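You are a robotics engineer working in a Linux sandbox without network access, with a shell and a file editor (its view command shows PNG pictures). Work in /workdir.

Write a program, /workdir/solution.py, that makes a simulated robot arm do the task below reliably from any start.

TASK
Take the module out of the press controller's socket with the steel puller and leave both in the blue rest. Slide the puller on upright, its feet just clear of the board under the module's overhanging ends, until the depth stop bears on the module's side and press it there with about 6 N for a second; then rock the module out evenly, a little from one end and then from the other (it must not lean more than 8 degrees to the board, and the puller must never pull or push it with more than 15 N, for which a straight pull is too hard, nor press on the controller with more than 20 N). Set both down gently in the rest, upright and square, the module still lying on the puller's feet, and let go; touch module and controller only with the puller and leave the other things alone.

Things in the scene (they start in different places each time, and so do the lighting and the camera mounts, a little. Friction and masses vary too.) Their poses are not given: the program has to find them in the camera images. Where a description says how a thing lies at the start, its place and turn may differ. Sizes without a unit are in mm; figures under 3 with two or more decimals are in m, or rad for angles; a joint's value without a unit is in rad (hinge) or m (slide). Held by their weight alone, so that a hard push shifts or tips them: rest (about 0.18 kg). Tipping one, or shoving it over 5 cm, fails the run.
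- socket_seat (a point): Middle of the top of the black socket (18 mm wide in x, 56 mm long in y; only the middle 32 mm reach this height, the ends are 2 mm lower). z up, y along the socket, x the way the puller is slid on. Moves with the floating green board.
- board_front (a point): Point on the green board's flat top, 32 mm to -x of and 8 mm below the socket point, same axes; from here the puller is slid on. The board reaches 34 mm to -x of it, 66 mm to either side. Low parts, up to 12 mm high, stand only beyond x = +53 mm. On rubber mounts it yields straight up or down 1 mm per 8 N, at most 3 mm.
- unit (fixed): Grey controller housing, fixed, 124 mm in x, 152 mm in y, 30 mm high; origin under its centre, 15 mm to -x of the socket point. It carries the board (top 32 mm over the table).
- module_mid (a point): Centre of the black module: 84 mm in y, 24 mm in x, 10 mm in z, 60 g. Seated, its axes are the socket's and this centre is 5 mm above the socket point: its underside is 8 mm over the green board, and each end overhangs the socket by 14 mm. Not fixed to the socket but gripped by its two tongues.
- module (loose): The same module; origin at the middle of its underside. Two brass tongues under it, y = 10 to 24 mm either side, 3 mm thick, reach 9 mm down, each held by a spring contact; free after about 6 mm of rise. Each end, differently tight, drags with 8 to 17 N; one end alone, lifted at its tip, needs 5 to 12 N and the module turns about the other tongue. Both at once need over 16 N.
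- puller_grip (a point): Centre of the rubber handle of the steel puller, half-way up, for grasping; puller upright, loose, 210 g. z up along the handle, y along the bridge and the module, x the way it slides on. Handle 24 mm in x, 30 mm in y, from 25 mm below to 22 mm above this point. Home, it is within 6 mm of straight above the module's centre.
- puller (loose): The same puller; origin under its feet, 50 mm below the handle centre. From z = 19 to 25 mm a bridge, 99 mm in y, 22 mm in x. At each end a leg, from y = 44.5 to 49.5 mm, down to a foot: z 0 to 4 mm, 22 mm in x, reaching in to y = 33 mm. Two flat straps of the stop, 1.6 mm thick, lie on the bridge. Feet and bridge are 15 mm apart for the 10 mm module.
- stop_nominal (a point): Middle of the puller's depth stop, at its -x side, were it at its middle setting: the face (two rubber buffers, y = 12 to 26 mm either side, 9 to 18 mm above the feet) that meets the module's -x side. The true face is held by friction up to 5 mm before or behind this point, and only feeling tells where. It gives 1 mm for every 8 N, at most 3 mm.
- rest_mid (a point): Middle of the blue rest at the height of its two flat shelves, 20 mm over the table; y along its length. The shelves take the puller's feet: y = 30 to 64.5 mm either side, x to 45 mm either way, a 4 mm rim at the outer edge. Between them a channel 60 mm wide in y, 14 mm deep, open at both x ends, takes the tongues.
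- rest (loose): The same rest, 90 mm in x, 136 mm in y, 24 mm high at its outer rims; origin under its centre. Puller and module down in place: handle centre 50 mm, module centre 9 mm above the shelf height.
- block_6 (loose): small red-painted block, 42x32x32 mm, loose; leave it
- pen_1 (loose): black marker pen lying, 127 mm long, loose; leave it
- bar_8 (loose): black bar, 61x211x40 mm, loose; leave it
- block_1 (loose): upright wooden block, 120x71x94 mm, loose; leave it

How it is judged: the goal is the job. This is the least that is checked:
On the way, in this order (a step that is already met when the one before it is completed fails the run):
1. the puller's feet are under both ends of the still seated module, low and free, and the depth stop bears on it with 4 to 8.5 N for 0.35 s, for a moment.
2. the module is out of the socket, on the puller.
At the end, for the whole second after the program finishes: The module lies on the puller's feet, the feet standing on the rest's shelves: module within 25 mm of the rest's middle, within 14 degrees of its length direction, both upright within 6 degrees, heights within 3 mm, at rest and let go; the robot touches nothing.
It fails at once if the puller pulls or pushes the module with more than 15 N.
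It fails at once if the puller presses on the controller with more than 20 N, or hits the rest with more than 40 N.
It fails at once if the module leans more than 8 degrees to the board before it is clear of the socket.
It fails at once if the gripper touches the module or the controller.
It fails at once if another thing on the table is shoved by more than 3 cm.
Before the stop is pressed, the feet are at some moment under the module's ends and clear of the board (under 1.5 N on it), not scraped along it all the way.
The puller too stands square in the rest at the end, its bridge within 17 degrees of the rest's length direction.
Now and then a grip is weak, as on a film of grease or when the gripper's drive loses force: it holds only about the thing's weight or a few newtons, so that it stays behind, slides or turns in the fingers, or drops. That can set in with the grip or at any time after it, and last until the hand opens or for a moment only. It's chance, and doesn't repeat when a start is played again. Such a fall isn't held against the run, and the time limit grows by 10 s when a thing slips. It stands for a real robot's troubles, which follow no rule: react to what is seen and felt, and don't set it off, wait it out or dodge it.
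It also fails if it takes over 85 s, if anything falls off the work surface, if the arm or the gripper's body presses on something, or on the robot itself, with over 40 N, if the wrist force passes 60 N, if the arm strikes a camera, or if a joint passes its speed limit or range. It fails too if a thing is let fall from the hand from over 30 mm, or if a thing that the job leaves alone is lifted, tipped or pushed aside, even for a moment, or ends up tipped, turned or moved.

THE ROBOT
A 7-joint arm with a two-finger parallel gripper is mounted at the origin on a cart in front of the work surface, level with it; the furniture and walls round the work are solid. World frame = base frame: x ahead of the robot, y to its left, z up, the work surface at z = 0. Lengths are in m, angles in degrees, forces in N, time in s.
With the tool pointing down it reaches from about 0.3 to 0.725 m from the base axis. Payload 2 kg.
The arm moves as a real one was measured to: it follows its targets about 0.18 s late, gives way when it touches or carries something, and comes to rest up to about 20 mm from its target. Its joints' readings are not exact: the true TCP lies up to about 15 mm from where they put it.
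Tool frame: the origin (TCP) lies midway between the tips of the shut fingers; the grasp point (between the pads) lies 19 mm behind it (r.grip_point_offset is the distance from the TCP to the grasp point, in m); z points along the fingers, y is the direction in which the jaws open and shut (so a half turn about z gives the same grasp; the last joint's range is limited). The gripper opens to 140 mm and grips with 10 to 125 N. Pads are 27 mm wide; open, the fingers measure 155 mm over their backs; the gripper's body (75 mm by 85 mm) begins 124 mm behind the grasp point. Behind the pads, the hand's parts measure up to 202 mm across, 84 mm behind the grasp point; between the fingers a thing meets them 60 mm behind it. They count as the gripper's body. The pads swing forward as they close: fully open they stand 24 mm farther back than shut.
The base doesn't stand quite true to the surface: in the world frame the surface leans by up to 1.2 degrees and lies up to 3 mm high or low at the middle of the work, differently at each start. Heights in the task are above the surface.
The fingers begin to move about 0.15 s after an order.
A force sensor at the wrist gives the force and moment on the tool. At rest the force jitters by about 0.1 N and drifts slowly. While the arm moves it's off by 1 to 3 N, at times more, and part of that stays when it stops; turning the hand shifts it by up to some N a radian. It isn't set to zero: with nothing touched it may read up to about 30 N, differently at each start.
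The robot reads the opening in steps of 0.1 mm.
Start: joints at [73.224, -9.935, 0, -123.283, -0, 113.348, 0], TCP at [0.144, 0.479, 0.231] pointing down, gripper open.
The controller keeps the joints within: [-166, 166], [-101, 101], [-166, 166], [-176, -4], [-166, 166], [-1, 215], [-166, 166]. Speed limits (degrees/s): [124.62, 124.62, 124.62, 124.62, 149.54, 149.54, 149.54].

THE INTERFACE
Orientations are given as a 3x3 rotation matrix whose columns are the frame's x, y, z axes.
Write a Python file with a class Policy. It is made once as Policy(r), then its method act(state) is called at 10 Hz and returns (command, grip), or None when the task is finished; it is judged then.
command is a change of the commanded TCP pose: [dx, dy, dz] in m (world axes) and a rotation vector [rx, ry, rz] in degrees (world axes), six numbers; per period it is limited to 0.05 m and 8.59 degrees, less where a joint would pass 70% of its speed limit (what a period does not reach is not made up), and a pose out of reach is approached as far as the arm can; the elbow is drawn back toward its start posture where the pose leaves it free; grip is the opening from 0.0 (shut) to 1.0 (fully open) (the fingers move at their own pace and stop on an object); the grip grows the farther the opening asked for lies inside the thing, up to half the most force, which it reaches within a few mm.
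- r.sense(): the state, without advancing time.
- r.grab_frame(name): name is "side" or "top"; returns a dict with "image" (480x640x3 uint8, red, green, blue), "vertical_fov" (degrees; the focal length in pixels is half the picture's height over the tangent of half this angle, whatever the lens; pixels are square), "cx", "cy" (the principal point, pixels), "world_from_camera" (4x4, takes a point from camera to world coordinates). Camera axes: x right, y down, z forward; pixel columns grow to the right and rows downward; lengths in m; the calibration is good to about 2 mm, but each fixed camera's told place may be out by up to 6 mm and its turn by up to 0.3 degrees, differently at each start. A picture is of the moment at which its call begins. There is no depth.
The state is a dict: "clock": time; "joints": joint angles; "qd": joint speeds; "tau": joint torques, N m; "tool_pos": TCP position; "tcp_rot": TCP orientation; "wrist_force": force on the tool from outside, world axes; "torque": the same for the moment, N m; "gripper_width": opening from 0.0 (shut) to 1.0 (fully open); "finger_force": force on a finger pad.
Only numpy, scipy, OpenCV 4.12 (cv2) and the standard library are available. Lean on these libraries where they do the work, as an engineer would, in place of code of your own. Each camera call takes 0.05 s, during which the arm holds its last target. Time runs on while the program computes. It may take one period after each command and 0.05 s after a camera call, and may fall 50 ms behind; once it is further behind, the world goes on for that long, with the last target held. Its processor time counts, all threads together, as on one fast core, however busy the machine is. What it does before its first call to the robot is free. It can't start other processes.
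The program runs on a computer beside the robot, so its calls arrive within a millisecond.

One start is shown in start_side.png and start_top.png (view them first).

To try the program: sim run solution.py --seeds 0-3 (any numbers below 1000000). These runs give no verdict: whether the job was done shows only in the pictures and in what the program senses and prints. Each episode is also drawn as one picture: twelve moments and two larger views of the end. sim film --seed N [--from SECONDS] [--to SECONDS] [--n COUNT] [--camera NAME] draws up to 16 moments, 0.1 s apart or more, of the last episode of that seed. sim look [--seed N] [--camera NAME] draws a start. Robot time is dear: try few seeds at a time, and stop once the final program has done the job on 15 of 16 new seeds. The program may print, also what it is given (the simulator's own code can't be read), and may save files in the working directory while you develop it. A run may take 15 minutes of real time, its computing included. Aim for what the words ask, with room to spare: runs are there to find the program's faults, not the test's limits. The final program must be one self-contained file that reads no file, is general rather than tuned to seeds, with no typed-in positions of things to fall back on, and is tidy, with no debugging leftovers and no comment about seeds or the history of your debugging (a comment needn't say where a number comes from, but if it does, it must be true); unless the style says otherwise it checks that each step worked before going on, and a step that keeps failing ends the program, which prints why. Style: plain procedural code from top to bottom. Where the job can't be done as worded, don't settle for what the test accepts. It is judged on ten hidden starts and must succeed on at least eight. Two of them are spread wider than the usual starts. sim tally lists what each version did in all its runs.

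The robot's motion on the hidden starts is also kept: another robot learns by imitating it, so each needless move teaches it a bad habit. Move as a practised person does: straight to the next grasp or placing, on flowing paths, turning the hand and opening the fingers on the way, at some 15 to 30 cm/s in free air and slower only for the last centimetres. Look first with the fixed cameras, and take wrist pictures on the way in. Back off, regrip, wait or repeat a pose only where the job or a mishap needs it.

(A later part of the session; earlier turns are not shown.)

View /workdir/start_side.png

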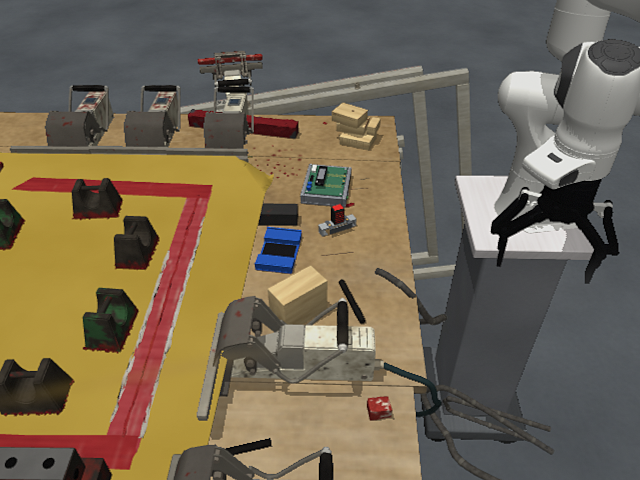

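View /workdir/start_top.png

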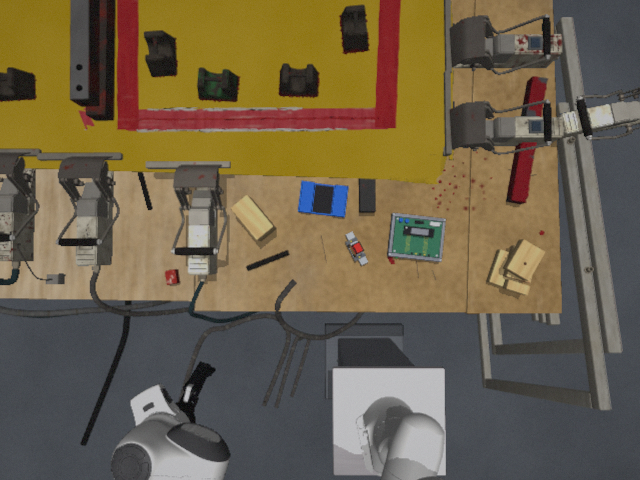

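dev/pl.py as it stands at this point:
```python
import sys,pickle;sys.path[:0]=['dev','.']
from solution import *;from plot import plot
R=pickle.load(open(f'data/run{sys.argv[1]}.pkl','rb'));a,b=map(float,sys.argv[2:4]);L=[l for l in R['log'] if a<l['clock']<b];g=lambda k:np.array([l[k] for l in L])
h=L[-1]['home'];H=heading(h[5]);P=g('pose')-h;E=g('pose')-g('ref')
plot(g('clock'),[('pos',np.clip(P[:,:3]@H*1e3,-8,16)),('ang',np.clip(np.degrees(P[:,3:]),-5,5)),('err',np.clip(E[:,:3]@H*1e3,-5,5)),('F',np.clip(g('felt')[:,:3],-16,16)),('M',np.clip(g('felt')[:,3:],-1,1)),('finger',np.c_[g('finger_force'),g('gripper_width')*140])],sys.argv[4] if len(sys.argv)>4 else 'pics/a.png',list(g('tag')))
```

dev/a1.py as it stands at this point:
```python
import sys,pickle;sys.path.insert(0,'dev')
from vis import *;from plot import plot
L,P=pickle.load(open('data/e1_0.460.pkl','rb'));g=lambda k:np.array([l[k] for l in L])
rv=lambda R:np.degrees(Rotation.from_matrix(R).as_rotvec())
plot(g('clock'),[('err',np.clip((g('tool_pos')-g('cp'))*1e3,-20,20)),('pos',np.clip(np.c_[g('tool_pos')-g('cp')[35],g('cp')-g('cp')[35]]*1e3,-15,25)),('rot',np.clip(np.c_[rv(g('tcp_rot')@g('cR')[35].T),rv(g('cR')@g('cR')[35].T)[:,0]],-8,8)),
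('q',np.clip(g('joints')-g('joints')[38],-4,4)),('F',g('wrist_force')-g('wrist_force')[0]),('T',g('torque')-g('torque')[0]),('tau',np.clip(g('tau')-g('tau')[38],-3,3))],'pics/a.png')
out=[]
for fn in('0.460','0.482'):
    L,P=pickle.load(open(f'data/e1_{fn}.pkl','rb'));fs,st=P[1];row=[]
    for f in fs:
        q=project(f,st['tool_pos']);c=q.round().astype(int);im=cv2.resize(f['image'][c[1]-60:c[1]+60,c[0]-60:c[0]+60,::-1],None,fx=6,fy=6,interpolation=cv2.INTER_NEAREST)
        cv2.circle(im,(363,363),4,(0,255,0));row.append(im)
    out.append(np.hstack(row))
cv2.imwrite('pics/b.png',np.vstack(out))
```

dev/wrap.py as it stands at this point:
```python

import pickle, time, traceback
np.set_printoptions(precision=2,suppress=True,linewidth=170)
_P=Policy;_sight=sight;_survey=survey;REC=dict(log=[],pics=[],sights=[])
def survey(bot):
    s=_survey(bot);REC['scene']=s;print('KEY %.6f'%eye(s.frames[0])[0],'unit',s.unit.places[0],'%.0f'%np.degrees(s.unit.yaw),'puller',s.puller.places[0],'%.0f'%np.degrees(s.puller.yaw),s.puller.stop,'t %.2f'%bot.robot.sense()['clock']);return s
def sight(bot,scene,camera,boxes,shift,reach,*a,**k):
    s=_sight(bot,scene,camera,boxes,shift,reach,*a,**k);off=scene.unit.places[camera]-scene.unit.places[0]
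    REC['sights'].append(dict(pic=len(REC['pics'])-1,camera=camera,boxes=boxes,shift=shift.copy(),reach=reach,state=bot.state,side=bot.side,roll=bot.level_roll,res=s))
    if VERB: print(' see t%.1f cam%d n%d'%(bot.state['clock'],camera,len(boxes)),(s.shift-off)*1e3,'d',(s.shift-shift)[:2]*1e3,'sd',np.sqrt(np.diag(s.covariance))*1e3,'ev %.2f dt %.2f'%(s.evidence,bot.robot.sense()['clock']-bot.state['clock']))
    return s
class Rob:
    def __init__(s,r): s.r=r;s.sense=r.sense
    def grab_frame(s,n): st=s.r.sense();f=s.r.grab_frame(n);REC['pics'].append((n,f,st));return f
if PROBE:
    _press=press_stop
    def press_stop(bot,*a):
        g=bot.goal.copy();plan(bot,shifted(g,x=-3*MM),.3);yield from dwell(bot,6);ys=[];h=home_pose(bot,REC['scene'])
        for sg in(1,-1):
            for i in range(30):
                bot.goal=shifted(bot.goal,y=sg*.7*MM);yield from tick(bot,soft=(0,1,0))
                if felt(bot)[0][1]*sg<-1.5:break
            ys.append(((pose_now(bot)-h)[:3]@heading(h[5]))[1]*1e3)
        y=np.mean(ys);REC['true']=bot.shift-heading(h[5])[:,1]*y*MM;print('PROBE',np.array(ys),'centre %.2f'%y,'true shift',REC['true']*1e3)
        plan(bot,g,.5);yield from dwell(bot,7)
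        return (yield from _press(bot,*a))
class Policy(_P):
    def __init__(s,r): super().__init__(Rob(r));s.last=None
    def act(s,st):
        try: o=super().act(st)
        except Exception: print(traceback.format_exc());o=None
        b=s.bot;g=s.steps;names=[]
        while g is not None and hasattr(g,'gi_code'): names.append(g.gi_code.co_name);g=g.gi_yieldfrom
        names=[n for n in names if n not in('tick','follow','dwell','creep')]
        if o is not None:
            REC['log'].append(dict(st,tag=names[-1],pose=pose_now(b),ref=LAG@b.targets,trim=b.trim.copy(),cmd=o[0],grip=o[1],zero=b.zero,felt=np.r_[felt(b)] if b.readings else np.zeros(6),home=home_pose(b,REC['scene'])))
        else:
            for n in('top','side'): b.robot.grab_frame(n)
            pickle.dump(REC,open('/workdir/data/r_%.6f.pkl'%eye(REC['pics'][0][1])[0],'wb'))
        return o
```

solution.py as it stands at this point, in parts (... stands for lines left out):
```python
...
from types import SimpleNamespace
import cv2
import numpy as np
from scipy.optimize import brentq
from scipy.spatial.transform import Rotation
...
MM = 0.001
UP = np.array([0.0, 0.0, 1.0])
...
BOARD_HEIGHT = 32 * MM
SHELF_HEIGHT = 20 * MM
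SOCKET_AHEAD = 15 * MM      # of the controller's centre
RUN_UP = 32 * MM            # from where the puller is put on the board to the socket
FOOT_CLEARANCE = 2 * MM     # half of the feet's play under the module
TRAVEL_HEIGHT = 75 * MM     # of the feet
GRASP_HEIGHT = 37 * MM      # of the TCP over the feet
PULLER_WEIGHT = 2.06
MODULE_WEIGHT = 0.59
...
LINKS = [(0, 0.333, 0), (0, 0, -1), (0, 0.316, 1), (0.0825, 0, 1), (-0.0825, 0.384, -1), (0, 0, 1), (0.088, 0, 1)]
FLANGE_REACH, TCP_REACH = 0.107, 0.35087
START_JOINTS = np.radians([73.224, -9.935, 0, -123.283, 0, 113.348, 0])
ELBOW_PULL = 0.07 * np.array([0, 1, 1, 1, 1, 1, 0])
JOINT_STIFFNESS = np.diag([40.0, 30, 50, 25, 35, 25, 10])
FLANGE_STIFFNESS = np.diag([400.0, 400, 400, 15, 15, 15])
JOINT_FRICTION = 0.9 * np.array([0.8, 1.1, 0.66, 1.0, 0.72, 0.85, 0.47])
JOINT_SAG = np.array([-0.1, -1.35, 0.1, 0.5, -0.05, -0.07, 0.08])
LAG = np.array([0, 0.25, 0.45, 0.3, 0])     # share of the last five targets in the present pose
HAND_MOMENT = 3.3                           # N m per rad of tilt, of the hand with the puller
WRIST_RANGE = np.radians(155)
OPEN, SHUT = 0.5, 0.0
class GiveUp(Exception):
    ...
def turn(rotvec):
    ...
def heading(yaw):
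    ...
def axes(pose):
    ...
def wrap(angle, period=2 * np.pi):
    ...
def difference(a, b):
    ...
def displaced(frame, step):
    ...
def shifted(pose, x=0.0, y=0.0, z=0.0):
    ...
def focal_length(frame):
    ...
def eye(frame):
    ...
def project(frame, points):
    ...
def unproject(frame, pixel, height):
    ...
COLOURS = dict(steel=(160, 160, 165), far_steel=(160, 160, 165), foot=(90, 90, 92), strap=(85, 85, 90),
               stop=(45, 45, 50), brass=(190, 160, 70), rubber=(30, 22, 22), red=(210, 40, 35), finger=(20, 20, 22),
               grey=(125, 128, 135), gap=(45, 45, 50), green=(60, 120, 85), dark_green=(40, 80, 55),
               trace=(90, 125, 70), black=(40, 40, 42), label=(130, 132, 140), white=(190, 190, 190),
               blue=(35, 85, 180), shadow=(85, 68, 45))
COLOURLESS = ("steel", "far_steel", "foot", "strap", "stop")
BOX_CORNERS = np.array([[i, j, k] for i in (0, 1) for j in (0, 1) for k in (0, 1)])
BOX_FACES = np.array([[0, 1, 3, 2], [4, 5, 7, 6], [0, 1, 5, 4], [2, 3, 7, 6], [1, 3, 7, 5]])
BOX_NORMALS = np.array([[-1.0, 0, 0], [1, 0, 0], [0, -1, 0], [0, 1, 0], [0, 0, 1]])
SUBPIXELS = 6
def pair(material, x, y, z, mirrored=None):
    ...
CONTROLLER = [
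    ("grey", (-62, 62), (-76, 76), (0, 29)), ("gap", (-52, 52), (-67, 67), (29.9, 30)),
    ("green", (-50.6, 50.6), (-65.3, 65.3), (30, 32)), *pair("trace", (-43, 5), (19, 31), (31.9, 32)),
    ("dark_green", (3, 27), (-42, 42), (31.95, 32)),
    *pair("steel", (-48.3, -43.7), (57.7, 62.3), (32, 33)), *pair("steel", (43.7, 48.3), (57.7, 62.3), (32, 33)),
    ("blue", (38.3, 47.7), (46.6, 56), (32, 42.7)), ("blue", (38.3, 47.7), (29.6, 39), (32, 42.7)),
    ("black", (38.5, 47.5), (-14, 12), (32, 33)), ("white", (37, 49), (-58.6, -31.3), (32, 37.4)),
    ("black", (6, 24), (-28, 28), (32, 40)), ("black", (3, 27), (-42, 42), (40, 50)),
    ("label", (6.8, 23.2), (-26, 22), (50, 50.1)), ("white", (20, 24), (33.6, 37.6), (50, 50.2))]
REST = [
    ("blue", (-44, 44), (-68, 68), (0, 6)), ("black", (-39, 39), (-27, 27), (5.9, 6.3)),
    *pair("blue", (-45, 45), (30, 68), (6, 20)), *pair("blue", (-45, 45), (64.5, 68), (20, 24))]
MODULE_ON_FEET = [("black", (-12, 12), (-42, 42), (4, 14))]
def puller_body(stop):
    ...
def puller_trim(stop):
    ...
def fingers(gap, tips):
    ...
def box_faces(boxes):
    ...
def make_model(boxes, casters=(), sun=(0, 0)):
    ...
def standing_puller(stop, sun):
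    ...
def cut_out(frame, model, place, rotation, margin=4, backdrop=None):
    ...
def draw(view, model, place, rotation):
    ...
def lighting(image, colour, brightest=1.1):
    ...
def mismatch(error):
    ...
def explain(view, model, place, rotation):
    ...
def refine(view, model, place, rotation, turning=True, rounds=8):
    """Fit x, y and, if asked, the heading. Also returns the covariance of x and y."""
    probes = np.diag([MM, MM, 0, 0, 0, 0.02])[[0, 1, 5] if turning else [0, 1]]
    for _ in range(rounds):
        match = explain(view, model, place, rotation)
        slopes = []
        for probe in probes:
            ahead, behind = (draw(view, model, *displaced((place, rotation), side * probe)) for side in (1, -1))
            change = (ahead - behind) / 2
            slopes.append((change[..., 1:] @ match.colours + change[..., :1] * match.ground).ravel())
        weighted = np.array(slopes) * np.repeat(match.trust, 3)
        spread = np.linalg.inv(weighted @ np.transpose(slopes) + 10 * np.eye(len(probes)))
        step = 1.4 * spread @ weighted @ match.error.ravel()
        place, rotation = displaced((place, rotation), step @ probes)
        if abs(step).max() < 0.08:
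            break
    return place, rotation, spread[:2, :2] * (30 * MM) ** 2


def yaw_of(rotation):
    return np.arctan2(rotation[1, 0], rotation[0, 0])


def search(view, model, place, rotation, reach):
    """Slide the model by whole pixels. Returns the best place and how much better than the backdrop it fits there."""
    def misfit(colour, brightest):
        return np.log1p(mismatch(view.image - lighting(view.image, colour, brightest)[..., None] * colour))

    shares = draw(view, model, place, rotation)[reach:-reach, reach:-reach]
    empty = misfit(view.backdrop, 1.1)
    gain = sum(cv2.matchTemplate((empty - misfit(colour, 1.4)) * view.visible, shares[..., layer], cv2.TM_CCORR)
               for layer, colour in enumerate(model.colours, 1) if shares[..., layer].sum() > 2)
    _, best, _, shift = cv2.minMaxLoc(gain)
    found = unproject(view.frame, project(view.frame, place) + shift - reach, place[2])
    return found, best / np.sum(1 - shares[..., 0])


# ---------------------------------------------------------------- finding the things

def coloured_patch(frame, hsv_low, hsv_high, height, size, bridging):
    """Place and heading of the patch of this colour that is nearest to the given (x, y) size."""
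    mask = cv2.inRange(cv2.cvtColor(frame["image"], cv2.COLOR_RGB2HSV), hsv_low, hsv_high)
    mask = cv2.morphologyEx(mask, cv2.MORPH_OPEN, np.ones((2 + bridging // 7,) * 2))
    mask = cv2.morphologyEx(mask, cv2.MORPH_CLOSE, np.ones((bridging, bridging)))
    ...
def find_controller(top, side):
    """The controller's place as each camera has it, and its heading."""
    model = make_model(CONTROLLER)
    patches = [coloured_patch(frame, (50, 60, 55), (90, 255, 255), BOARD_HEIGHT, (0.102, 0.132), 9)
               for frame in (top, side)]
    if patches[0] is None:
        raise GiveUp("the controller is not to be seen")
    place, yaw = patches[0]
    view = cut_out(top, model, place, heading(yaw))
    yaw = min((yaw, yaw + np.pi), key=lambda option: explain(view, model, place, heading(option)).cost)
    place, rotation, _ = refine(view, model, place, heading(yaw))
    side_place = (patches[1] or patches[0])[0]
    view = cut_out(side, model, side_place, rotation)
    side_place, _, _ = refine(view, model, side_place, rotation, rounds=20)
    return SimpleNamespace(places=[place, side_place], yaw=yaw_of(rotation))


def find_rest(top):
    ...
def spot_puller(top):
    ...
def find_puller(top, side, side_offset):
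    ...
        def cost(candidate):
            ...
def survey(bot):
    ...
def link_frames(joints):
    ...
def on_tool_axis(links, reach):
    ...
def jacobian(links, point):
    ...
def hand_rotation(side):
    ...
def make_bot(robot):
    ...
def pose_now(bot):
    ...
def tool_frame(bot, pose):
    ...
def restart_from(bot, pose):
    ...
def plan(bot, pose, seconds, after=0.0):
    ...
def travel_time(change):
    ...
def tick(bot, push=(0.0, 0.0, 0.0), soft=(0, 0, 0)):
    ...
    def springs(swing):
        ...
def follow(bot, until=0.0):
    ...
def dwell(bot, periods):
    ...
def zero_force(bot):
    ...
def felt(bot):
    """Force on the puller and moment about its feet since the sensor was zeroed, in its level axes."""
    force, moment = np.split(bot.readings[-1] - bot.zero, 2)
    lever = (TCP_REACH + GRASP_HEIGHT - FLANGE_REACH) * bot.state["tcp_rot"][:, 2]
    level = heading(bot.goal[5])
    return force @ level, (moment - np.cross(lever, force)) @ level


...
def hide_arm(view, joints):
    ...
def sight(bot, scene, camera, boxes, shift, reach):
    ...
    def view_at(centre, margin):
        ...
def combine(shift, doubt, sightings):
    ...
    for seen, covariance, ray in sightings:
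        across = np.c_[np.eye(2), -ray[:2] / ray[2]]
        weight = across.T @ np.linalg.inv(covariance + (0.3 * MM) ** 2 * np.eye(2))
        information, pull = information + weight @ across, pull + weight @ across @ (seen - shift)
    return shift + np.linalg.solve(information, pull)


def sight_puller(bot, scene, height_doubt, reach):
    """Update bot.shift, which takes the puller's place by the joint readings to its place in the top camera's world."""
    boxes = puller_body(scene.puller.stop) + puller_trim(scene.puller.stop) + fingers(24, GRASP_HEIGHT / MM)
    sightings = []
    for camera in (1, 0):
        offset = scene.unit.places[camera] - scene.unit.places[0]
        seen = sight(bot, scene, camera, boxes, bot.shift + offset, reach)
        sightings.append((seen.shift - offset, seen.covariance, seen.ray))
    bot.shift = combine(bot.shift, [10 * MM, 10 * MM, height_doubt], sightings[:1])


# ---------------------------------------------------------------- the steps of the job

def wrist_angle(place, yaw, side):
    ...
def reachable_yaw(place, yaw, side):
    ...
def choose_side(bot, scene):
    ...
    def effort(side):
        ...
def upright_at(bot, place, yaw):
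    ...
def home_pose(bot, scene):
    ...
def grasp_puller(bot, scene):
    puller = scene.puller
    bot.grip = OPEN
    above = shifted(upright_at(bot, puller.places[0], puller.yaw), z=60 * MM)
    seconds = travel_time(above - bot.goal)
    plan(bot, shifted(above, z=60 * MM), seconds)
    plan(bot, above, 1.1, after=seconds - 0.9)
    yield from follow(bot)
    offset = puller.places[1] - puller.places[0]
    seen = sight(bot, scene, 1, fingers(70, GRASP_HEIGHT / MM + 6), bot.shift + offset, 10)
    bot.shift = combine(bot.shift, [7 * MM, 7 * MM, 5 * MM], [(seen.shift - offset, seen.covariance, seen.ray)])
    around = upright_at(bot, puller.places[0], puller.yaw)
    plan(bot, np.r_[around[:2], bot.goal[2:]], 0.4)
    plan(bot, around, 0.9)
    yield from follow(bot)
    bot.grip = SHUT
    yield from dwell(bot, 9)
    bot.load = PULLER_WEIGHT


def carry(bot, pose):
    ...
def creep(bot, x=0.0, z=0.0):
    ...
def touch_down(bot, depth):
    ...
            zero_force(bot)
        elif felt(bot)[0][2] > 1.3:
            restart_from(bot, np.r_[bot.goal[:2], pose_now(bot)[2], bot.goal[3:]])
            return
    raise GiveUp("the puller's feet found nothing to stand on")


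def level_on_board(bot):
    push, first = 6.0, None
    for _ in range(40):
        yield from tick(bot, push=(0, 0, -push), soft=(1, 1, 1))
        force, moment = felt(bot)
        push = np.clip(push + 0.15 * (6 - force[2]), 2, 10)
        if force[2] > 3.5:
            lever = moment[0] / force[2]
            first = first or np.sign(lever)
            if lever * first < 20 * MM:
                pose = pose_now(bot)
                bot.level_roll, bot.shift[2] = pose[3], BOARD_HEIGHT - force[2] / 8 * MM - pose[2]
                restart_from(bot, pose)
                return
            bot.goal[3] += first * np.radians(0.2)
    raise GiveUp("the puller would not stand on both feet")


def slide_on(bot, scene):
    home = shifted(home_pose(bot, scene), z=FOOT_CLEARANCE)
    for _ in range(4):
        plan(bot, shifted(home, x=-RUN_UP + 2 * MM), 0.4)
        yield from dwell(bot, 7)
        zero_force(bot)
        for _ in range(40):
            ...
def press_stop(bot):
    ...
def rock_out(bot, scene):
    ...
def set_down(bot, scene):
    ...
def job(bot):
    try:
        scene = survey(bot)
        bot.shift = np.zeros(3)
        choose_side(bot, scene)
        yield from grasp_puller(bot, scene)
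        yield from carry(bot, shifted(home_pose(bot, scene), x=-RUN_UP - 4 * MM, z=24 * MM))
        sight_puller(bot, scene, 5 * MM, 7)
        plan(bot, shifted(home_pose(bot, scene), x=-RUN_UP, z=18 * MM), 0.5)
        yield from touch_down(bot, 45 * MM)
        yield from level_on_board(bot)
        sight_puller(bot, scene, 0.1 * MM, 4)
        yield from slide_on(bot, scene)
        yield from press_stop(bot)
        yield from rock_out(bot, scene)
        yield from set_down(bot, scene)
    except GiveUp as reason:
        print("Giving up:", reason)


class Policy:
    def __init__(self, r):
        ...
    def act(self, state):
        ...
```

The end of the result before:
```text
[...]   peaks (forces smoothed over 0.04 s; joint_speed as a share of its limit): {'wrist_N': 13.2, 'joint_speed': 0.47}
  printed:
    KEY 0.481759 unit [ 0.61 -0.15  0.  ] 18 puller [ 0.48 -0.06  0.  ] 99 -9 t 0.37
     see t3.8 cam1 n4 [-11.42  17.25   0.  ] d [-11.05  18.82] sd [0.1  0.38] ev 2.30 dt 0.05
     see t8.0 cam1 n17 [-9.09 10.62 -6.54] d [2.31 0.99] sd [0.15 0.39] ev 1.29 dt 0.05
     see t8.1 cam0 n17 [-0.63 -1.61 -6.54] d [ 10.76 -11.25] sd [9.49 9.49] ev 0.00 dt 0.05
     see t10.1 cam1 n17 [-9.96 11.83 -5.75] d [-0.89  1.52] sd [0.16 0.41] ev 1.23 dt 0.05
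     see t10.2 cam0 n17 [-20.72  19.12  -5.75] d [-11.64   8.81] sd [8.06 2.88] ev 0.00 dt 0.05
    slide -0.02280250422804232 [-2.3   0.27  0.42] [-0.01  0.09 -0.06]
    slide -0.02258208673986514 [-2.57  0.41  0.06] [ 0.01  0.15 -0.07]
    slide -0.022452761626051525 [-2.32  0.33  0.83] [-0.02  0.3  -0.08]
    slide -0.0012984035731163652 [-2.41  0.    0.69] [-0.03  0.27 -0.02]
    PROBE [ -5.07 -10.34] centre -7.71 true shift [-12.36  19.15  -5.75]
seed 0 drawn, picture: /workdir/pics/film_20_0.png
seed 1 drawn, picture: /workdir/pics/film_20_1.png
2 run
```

```bash
cd /workdir; python3 dev/pl.py 0 8 30; cat > dev/sv.py <<'E'
import sys,pickle;sys.path[:0]=['dev','.']
from solution import *
import solution as S
rows=[]
for seed in sys.argv[1:]:
    R=pickle.load(open(f'data/run{seed}.pkl','rb'));row=[]
    for s in R['sights'][:7]:
        f=R['pics'][s['pic']][1];bot=SimpleNamespace(state=s['state'],side=s['side']);pose=pose_now(bot);M=make_model(s['boxes']);p=pose[:3]+s['res'].shift;Ro=axes(pose-[0,0,0,s['roll'],0,0])
        v=cut_out(f,make_model([b for b in s['boxes'] if b[3][0]<70]),p,Ro,8,R['scene'].frames[s['camera']])
        if s['camera']==0:hide_arm(v,s['state']['joints'])
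        m=explain(v,M,p,Ro);r=(v.image-m.error.reshape(v.image.shape));r[...,2]+=80*(1-v.visible)
        row.append(np.vstack([cv2.resize(np.clip(a,0,255).astype(np.uint8)[...,::-1],(260,340),interpolation=cv2.INTER_NEAREST) for a in(v.image,r)]))
    rows.append(np.hstack(row+[row[0]*0]*(7-len(row))))
cv2.imwrite('pics/b.png',np.vstack(rows))
E
python3 dev/sv.py 0 1
```

View /workdir/pics/film_20_0.png

View /workdir/pics/a.png

View /workdir/pics/b.png

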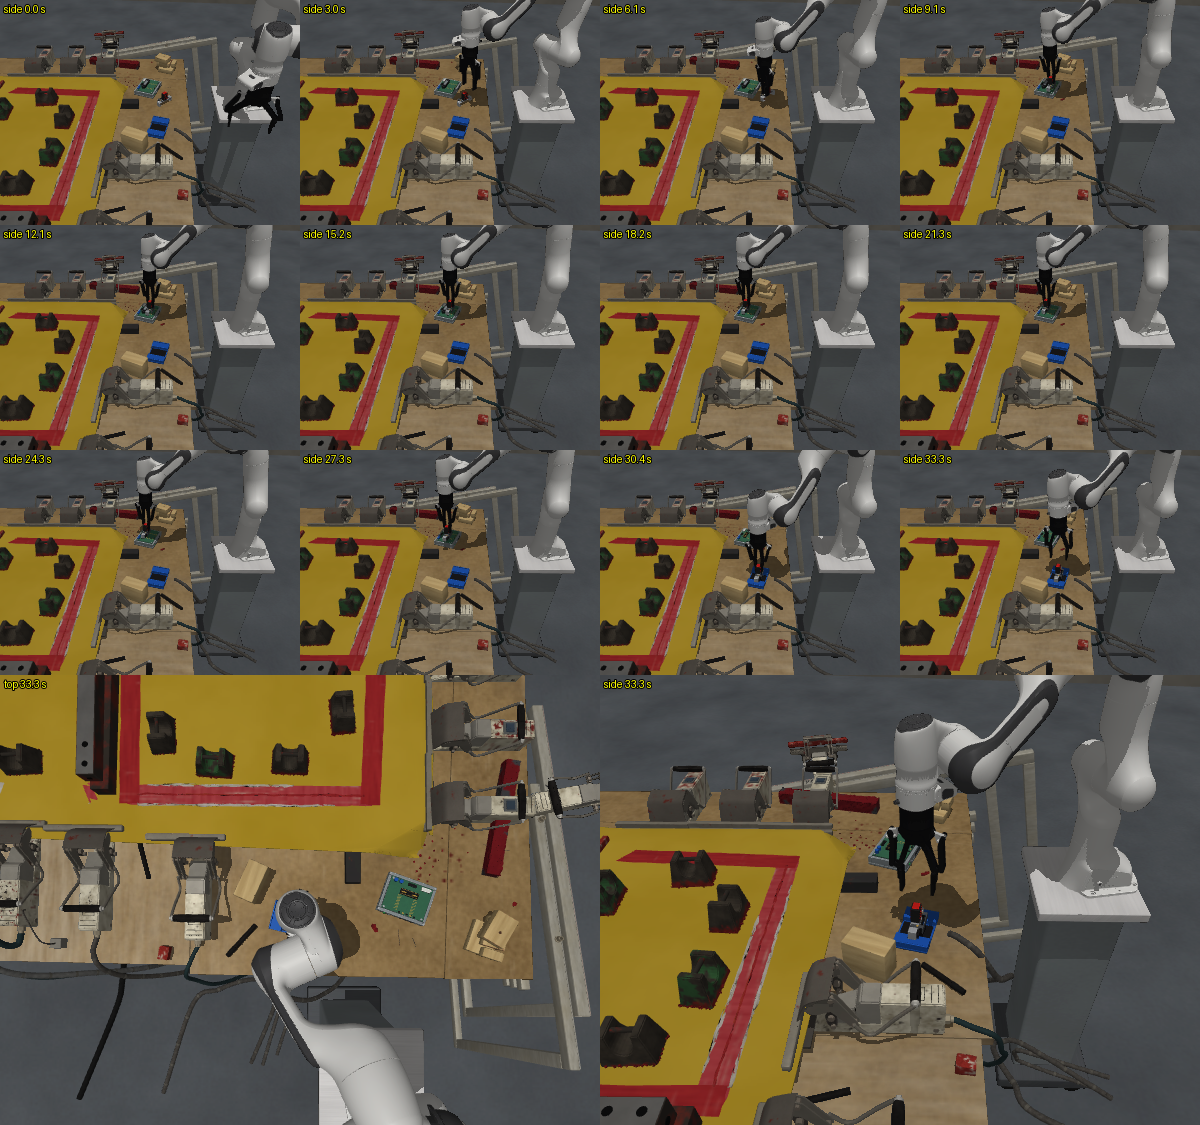

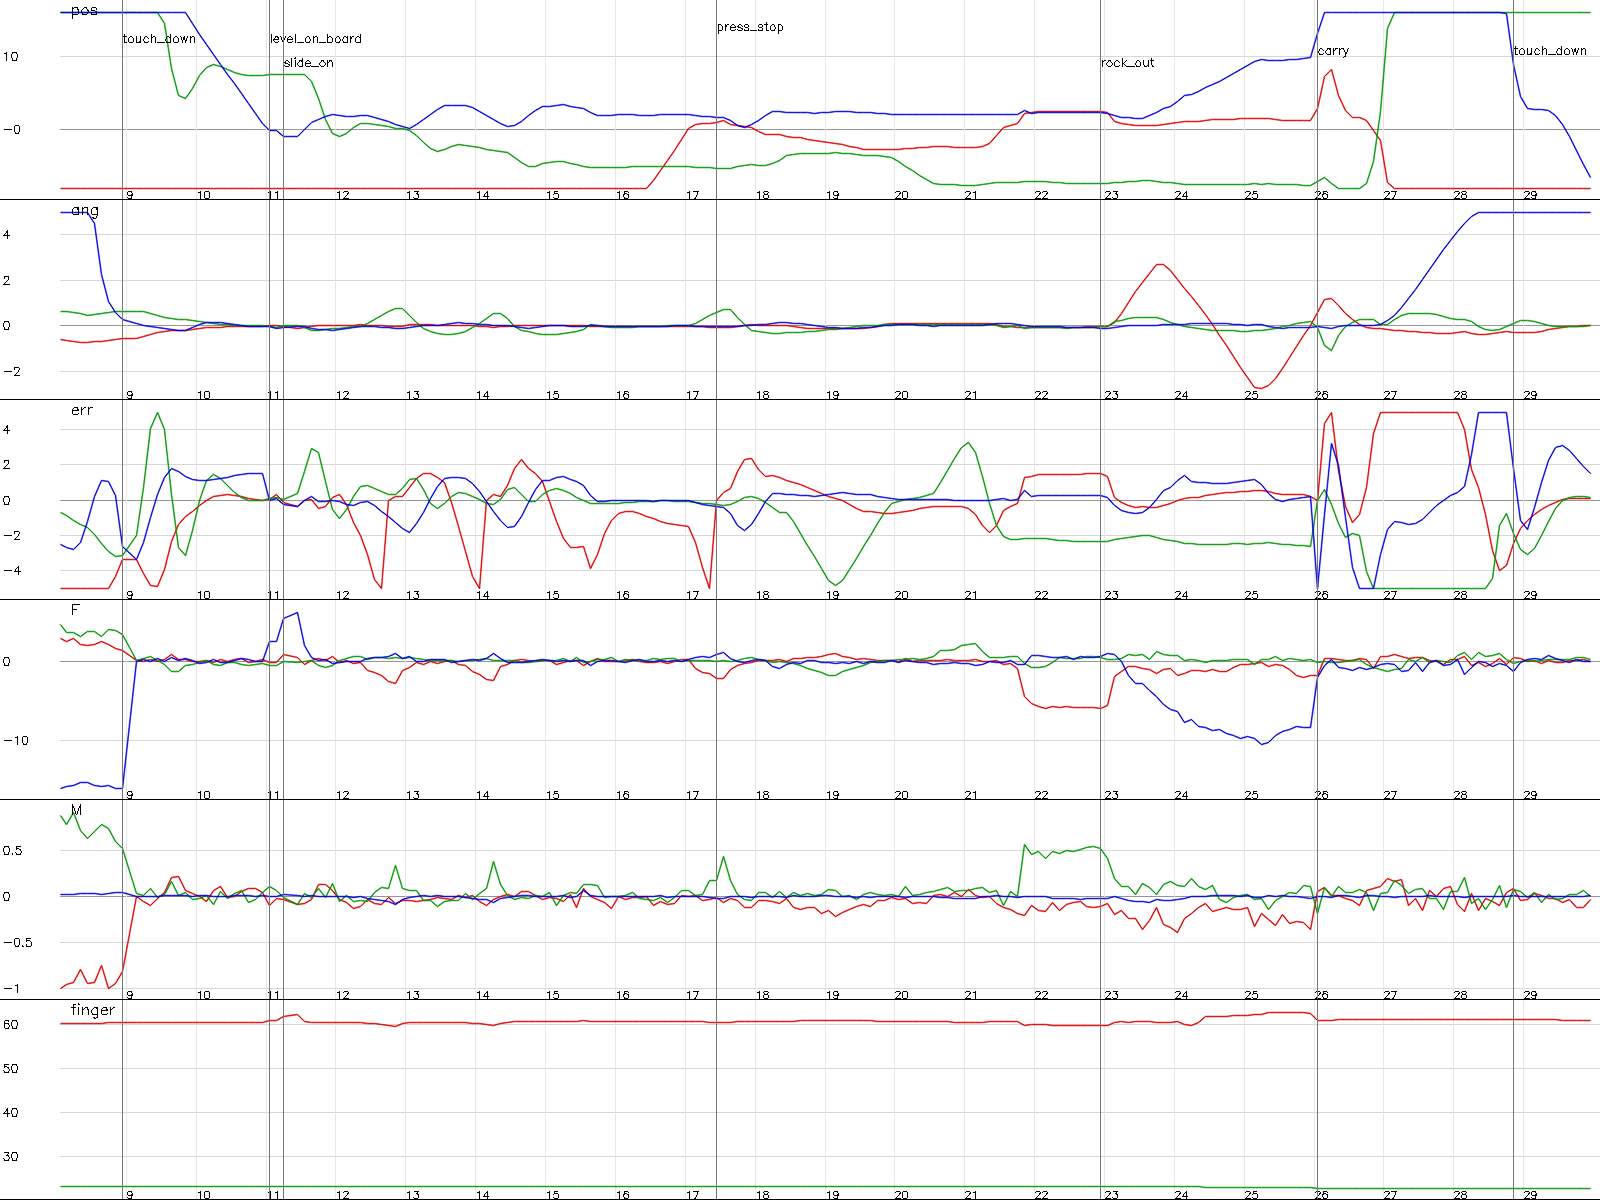

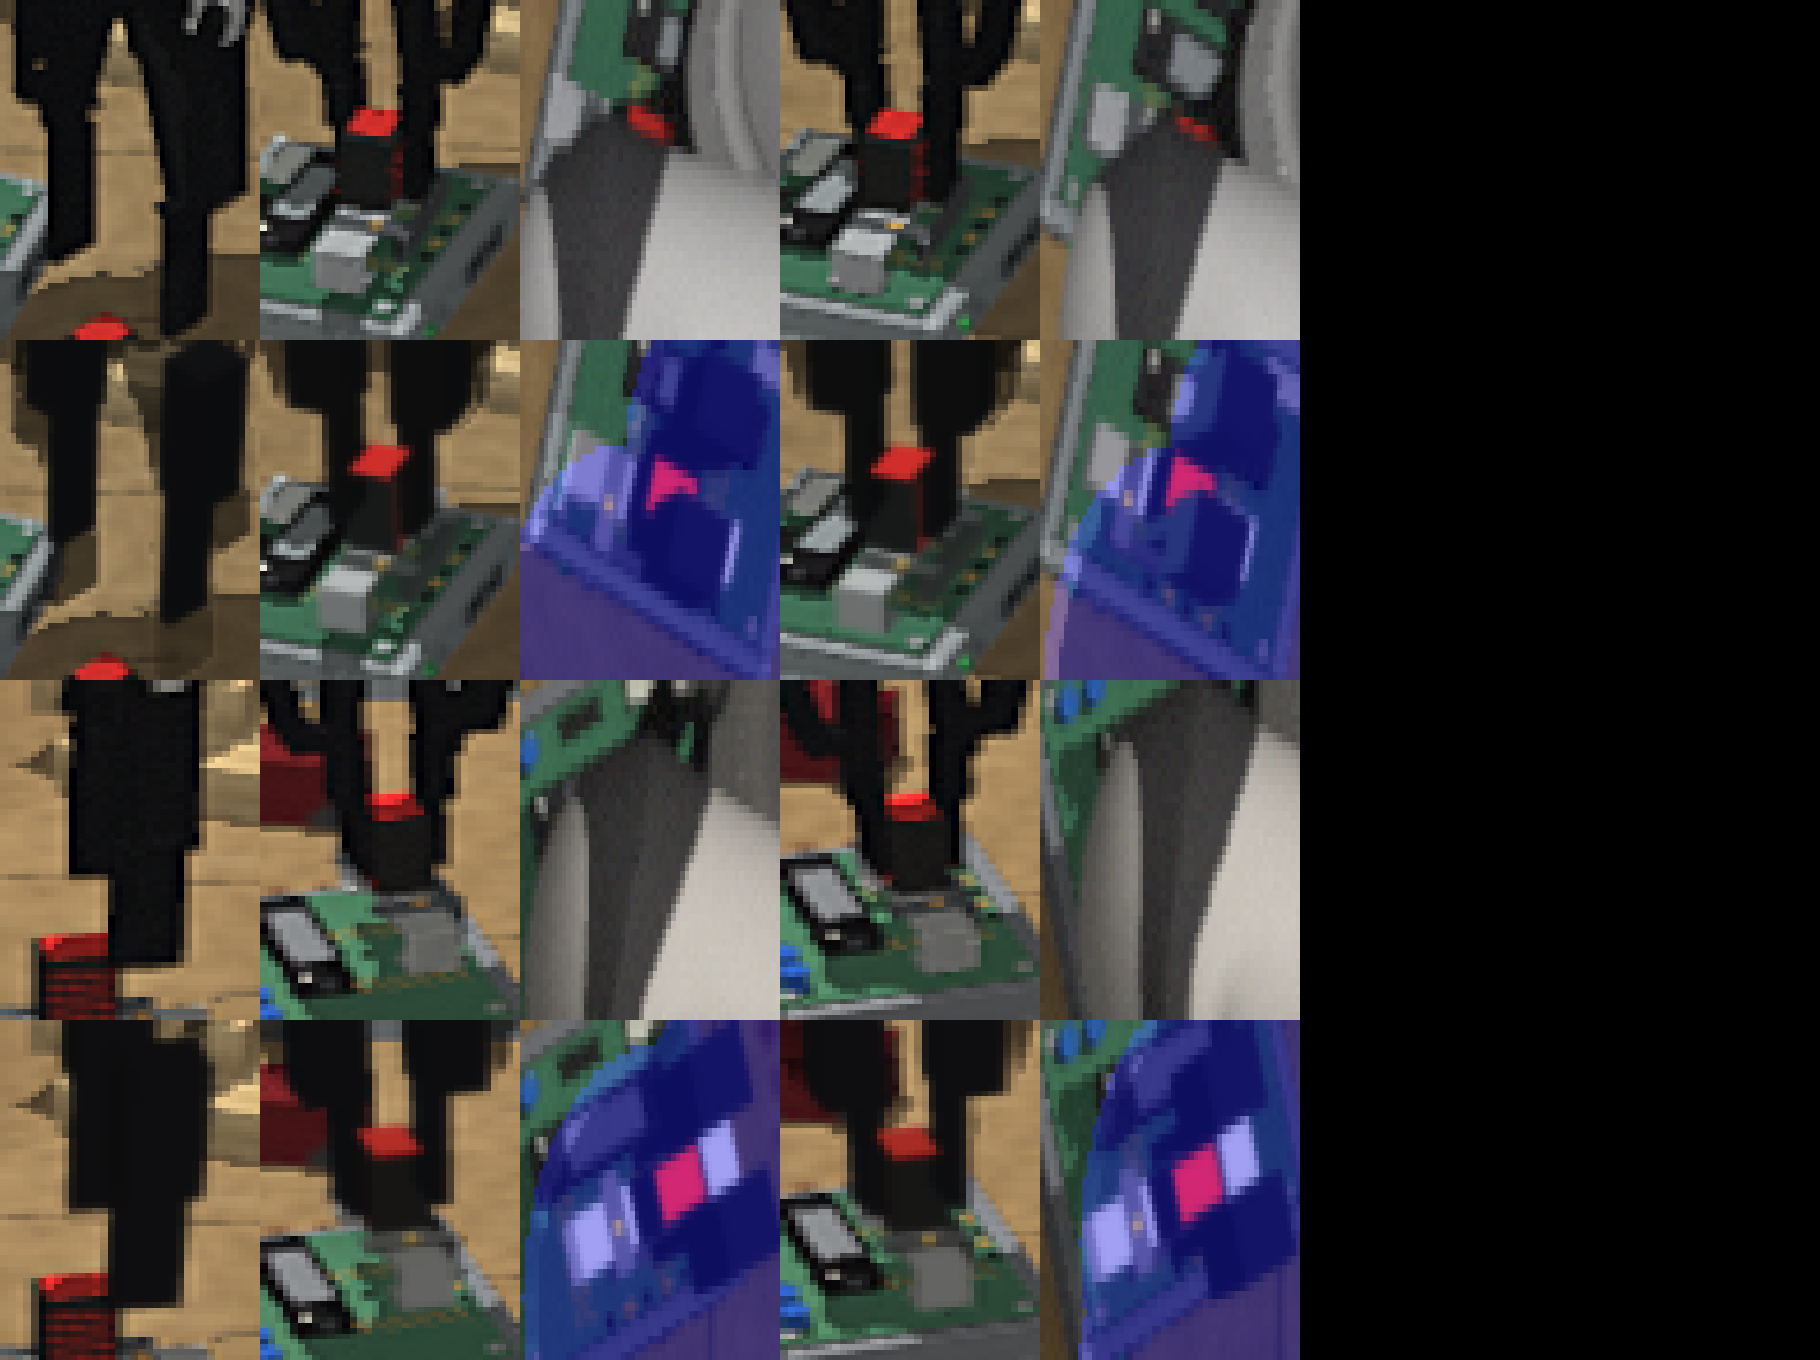

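```bash
cd /workdir; cat > dev/ed.py <<'E'
import re
def load(): return open('/workdir/solution.py').read()
def save(s): open('/workdir/solution.py','w').write(s)
def rep(s,a,b):
    assert s.count(a)==1,(s.count(a),a);return s.replace(a,b)
def fn(s,name,new):
    m=re.search(r'^def %s\(.*?\n\n\n'%name,s,re.S|re.M);assert m,name
    return s[:m.start()]+(new.strip('\n')+'\n\n\n' if new else '')+s[m.end():]
E
python3 - <<'E'
import sys;sys.path.insert(0,'/workdir/dev')
from ed import *
s=load()
s=rep(s,"(TCP_REACH + GRASP_HEIGHT - FLANGE_REACH)","(TCP_REACH + GRASP_HEIGHT)")
s=fn(s,'fingers','''
def fingers(gap, tips, slack=0):
    """The finger pads in the puller's axes, for the gap between them and the height of their tips (mm)."""
    across, along, height = np.array([0.5, 8]) + gap / 2, (-12.5 - slack, 12.5 + slack), (tips - slack, tips + 66)
    return [("finger", sorted(side * across), along, height) for side in (1, -1)]
''')
s=fn(s,'search','''
def search(view, model, place, rotation, reach):
    """Slide the model by up to `reach` pixels. Returns the best place and the share of it borne out there."""
    def misfit(colour, brightest):
        return np.log1p(mismatch(view.image - lighting(view.image, colour, brightest)[..., None] * colour))

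    shares = draw(view, model, place, rotation)[reach:-reach, reach:-reach]
    body = 1 - shares[..., 0]
    empty = misfit(view.backdrop, 1.1)
    votes = [np.clip(2 * (empty - misfit(colour, 1 + 60 / colour.max())), -1, 1) for colour in model.colours]
    inside = sum(cv2.matchTemplate(vote, shares[..., layer], cv2.TM_CCORR) for layer, vote in enumerate(votes, 1))
    around = cv2.matchTemplate(np.max(votes, axis=0), cv2.dilate(body, np.ones((5, 5))) - body, cv2.TM_CCORR)
    column, row = cv2.minMaxLoc(inside - around)[3]
    found = unproject(view.frame, project(view.frame, place) + [column - reach, row - reach], place[2])
    return found, inside[row, column] / body.sum()
''')
s=fn(s,'hide_arm','')
s=fn(s,'sight','''
def sight(bot, scene, boxes, shift, reach, hidden=()):
    """Where the side camera sees something on the hand, less where the joint readings put it."""
    bot.state = bot.robot.sense()
    frame = bot.robot.grab_frame("side")
    pose, model = pose_now(bot), make_model(boxes)
    place, rotation = pose[:3] + shift, axes(pose - [0, 0, 0, bot.level_roll, 0, 0])
    view = cut_out(frame, model, place, rotation, reach + 3, scene.frames[1])
    place, evidence = search(view, model, place, rotation, reach)
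    view = cut_out(frame, model, place, rotation, 3, scene.frames[1])
    if hidden:
        view.visible *= draw(view, make_model(hidden), place, rotation)[..., 0] > 0.9
    place, _ = refine(view, model, place, rotation, turning=False)
    return SimpleNamespace(shift=place - pose[:3], evidence=evidence, ray=place - eye(frame))
''')
s=fn(s,'combine','''
def along_ray(seen, expected, height_doubt):
    """The likeliest shift on the camera's line of sight, given the shift expected."""
    weighted = seen.ray / np.square([7 * MM, 7 * MM, height_doubt])
    return seen.shift + seen.ray * (weighted @ (expected - seen.shift)) / (weighted @ seen.ray)
''')
s=fn(s,'sight_puller','''
def sight_puller(bot, scene, height_doubt, reach):
    """Update bot.shift, which takes the puller's place by the joint readings to its place in the top camera's world."""
    offset = scene.unit.places[1] - scene.unit.places[0]
    seen = sight(bot, scene, puller_body(scene.puller.stop) + puller_trim(scene.puller.stop), bot.shift + offset,
                 reach, hidden=fingers(22, GRASP_HEIGHT / MM, slack=5))
    bot.shift = along_ray(seen, bot.shift + offset, height_doubt) - offset
''')
s=rep(s,"sight(bot, scene, 1, fingers","sight(bot, scene, fingers")
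s=rep(s,"combine(bot.shift, [7 * MM, 7 * MM, 5 * MM], [(seen.shift - offset, seen.covariance, seen.ray)])","along_ray(seen, bot.shift + offset, 5 * MM) - offset")
s=rep(s,"return place, rotation, spread[:2, :2] * (30 * MM) ** 2","return place, rotation")
s=rep(s," Also returns the covariance of x and y.","")
s=s.replace(", _ = refine(view, model, place, rotation, turning",", __ = refine(view, model, place, rotation, turning").replace(", _ = refine"," = refine").replace(", __ = refine",", _ = refine")
s=fn(s,'level_on_board','''
def level_on_board(bot):
    push, low_side, levers = 7.5, 0, []
    for _ in range(50):
        yield from tick(bot, push=(0, 0, -push), soft=(1, 1, 1))
        force, moment = felt(bot)
        push = np.clip(push + 0.1 * (8 - force[2]), 3, 12)
        if force[2] > 4.5:
            levers.append(moment[0] / force[2])
        if len(levers) >= 3:
            lever = np.mean(levers[-3:])
            low_side = low_side or np.sign(lever)
            if lever * low_side < 18 * MM:
                pose = pose_now(bot)
                bot.level_roll, bot.shift[2] = pose[3], BOARD_HEIGHT - force[2] / 8 * MM - pose[2]
                restart_from(bot, np.r_[pose[:4], bot.goal[4:]])
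                return
            bot.goal[3] += low_side * np.radians(0.2)
    raise GiveUp("the puller would not stand on both feet")
''')
save(s)
w=open('/workdir/dev/wrap.py').read()
w=w.replace("scene,camera,boxes","scene,boxes").replace("off=scene","camera=1;off=scene").replace("res=s)","res=s,k=k)")
open('/workdir/dev/wrap.py','w').write(w)
E
cat > dev/sv.py <<'E'
import sys,pickle;sys.path[:0]=['dev','.']
from solution import *
np.set_printoptions(precision=1,suppress=True,linewidth=170)
tiles=[];errs=[]
for seed in sys.argv[1:]:
    R=pickle.load(open(f'data/run{seed}.pkl','rb'));sc=R['scene'];SS=[s for s in R['sights'] if s['camera']][:3];u=find_controller(*sc.frames)
    for i,s in enumerate(SS):
        f=R['pics'][s['pic']][1];bot=SimpleNamespace(side=s['side'],level_roll=s['roll'],robot=SimpleNamespace(sense=lambda:s['state'],grab_frame=lambda n:f))
        B=fingers(70,43) if i==0 else puller_body(sc.puller.stop)+puller_trim(sc.puller.stop);H=fingers(22,37,5) if i else ()
        r=sight(bot,sc,B,s['shift'],10,H);pose=pose_now(bot);M=make_model(B);p=pose[:3]+r.shift;Ro=axes(pose-[0,0,0,s['roll'],0,0])
        th=sc.unit if i else sc.puller;sh=r.shift-th.places[1]+th.places[0]
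        if 'true' in R and i:
            d=sh-(u.places[1]-sc.unit.places[1])-R['true'];d=(d-r.ray*d[2]/r.ray[2])@heading(sc.unit.yaw)*1e3;print(seed,i,'err',d,'ev %.2f'%r.evidence,'roll %.2f'%np.degrees(s['roll']),'yaw %.0f'%np.degrees(u.yaw));errs.append(d[1])
        else: print(seed,i,sh*1e3,'ev %.2f'%r.evidence)
        v=cut_out(f,M,p,Ro,5,sc.frames[1])
        if H: v.visible*=draw(v,make_model(H),p,Ro)[...,0]>.9
        m=explain(v,M,p,Ro);r=(v.image-m.error.reshape(v.image.shape));r[...,2]+=80*(1-v.visible)
        tiles.append(np.hstack([cv2.resize(np.clip(a,0,255).astype(np.uint8)[...,::-1],(220,260),interpolation=cv2.INTER_NEAREST) for a in(v.image,r)]))
if errs: e=np.reshape(errs,(-1,2));print(e.T,e.mean(0),e.std(0))
cv2.imwrite('pics/b.png',np.vstack([np.hstack(tiles[i:i+3]) for i in range(0,min(len(tiles),18),3)]))
E
python3 dev/sv.py 0 1
```

View /workdir/pics/b.png

```text
0 0 [-5.2  8.4 -0. ] ev 0.71
0 1 err [ 1.1 -2.6  0. ] ev 0.63 roll 0.00 yaw -20
0 2 err [ 1.8 -3.2  0. ] ev 0.62 roll 0.04 yaw -20
1 0 [-11.3  18.5  -0. ] ev 0.90
1 1 err [-1.1 -3.8  0. ] ev 0.75 roll 0.00 yaw 18
1 2 err [-1.4 -4.5  0. ] ev 0.83 roll -0.13 yaw 18
[[-2.6 -3.8]
 [-3.2 -4.5]] [-3.2 -3.8] [0.6 0.6]
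```

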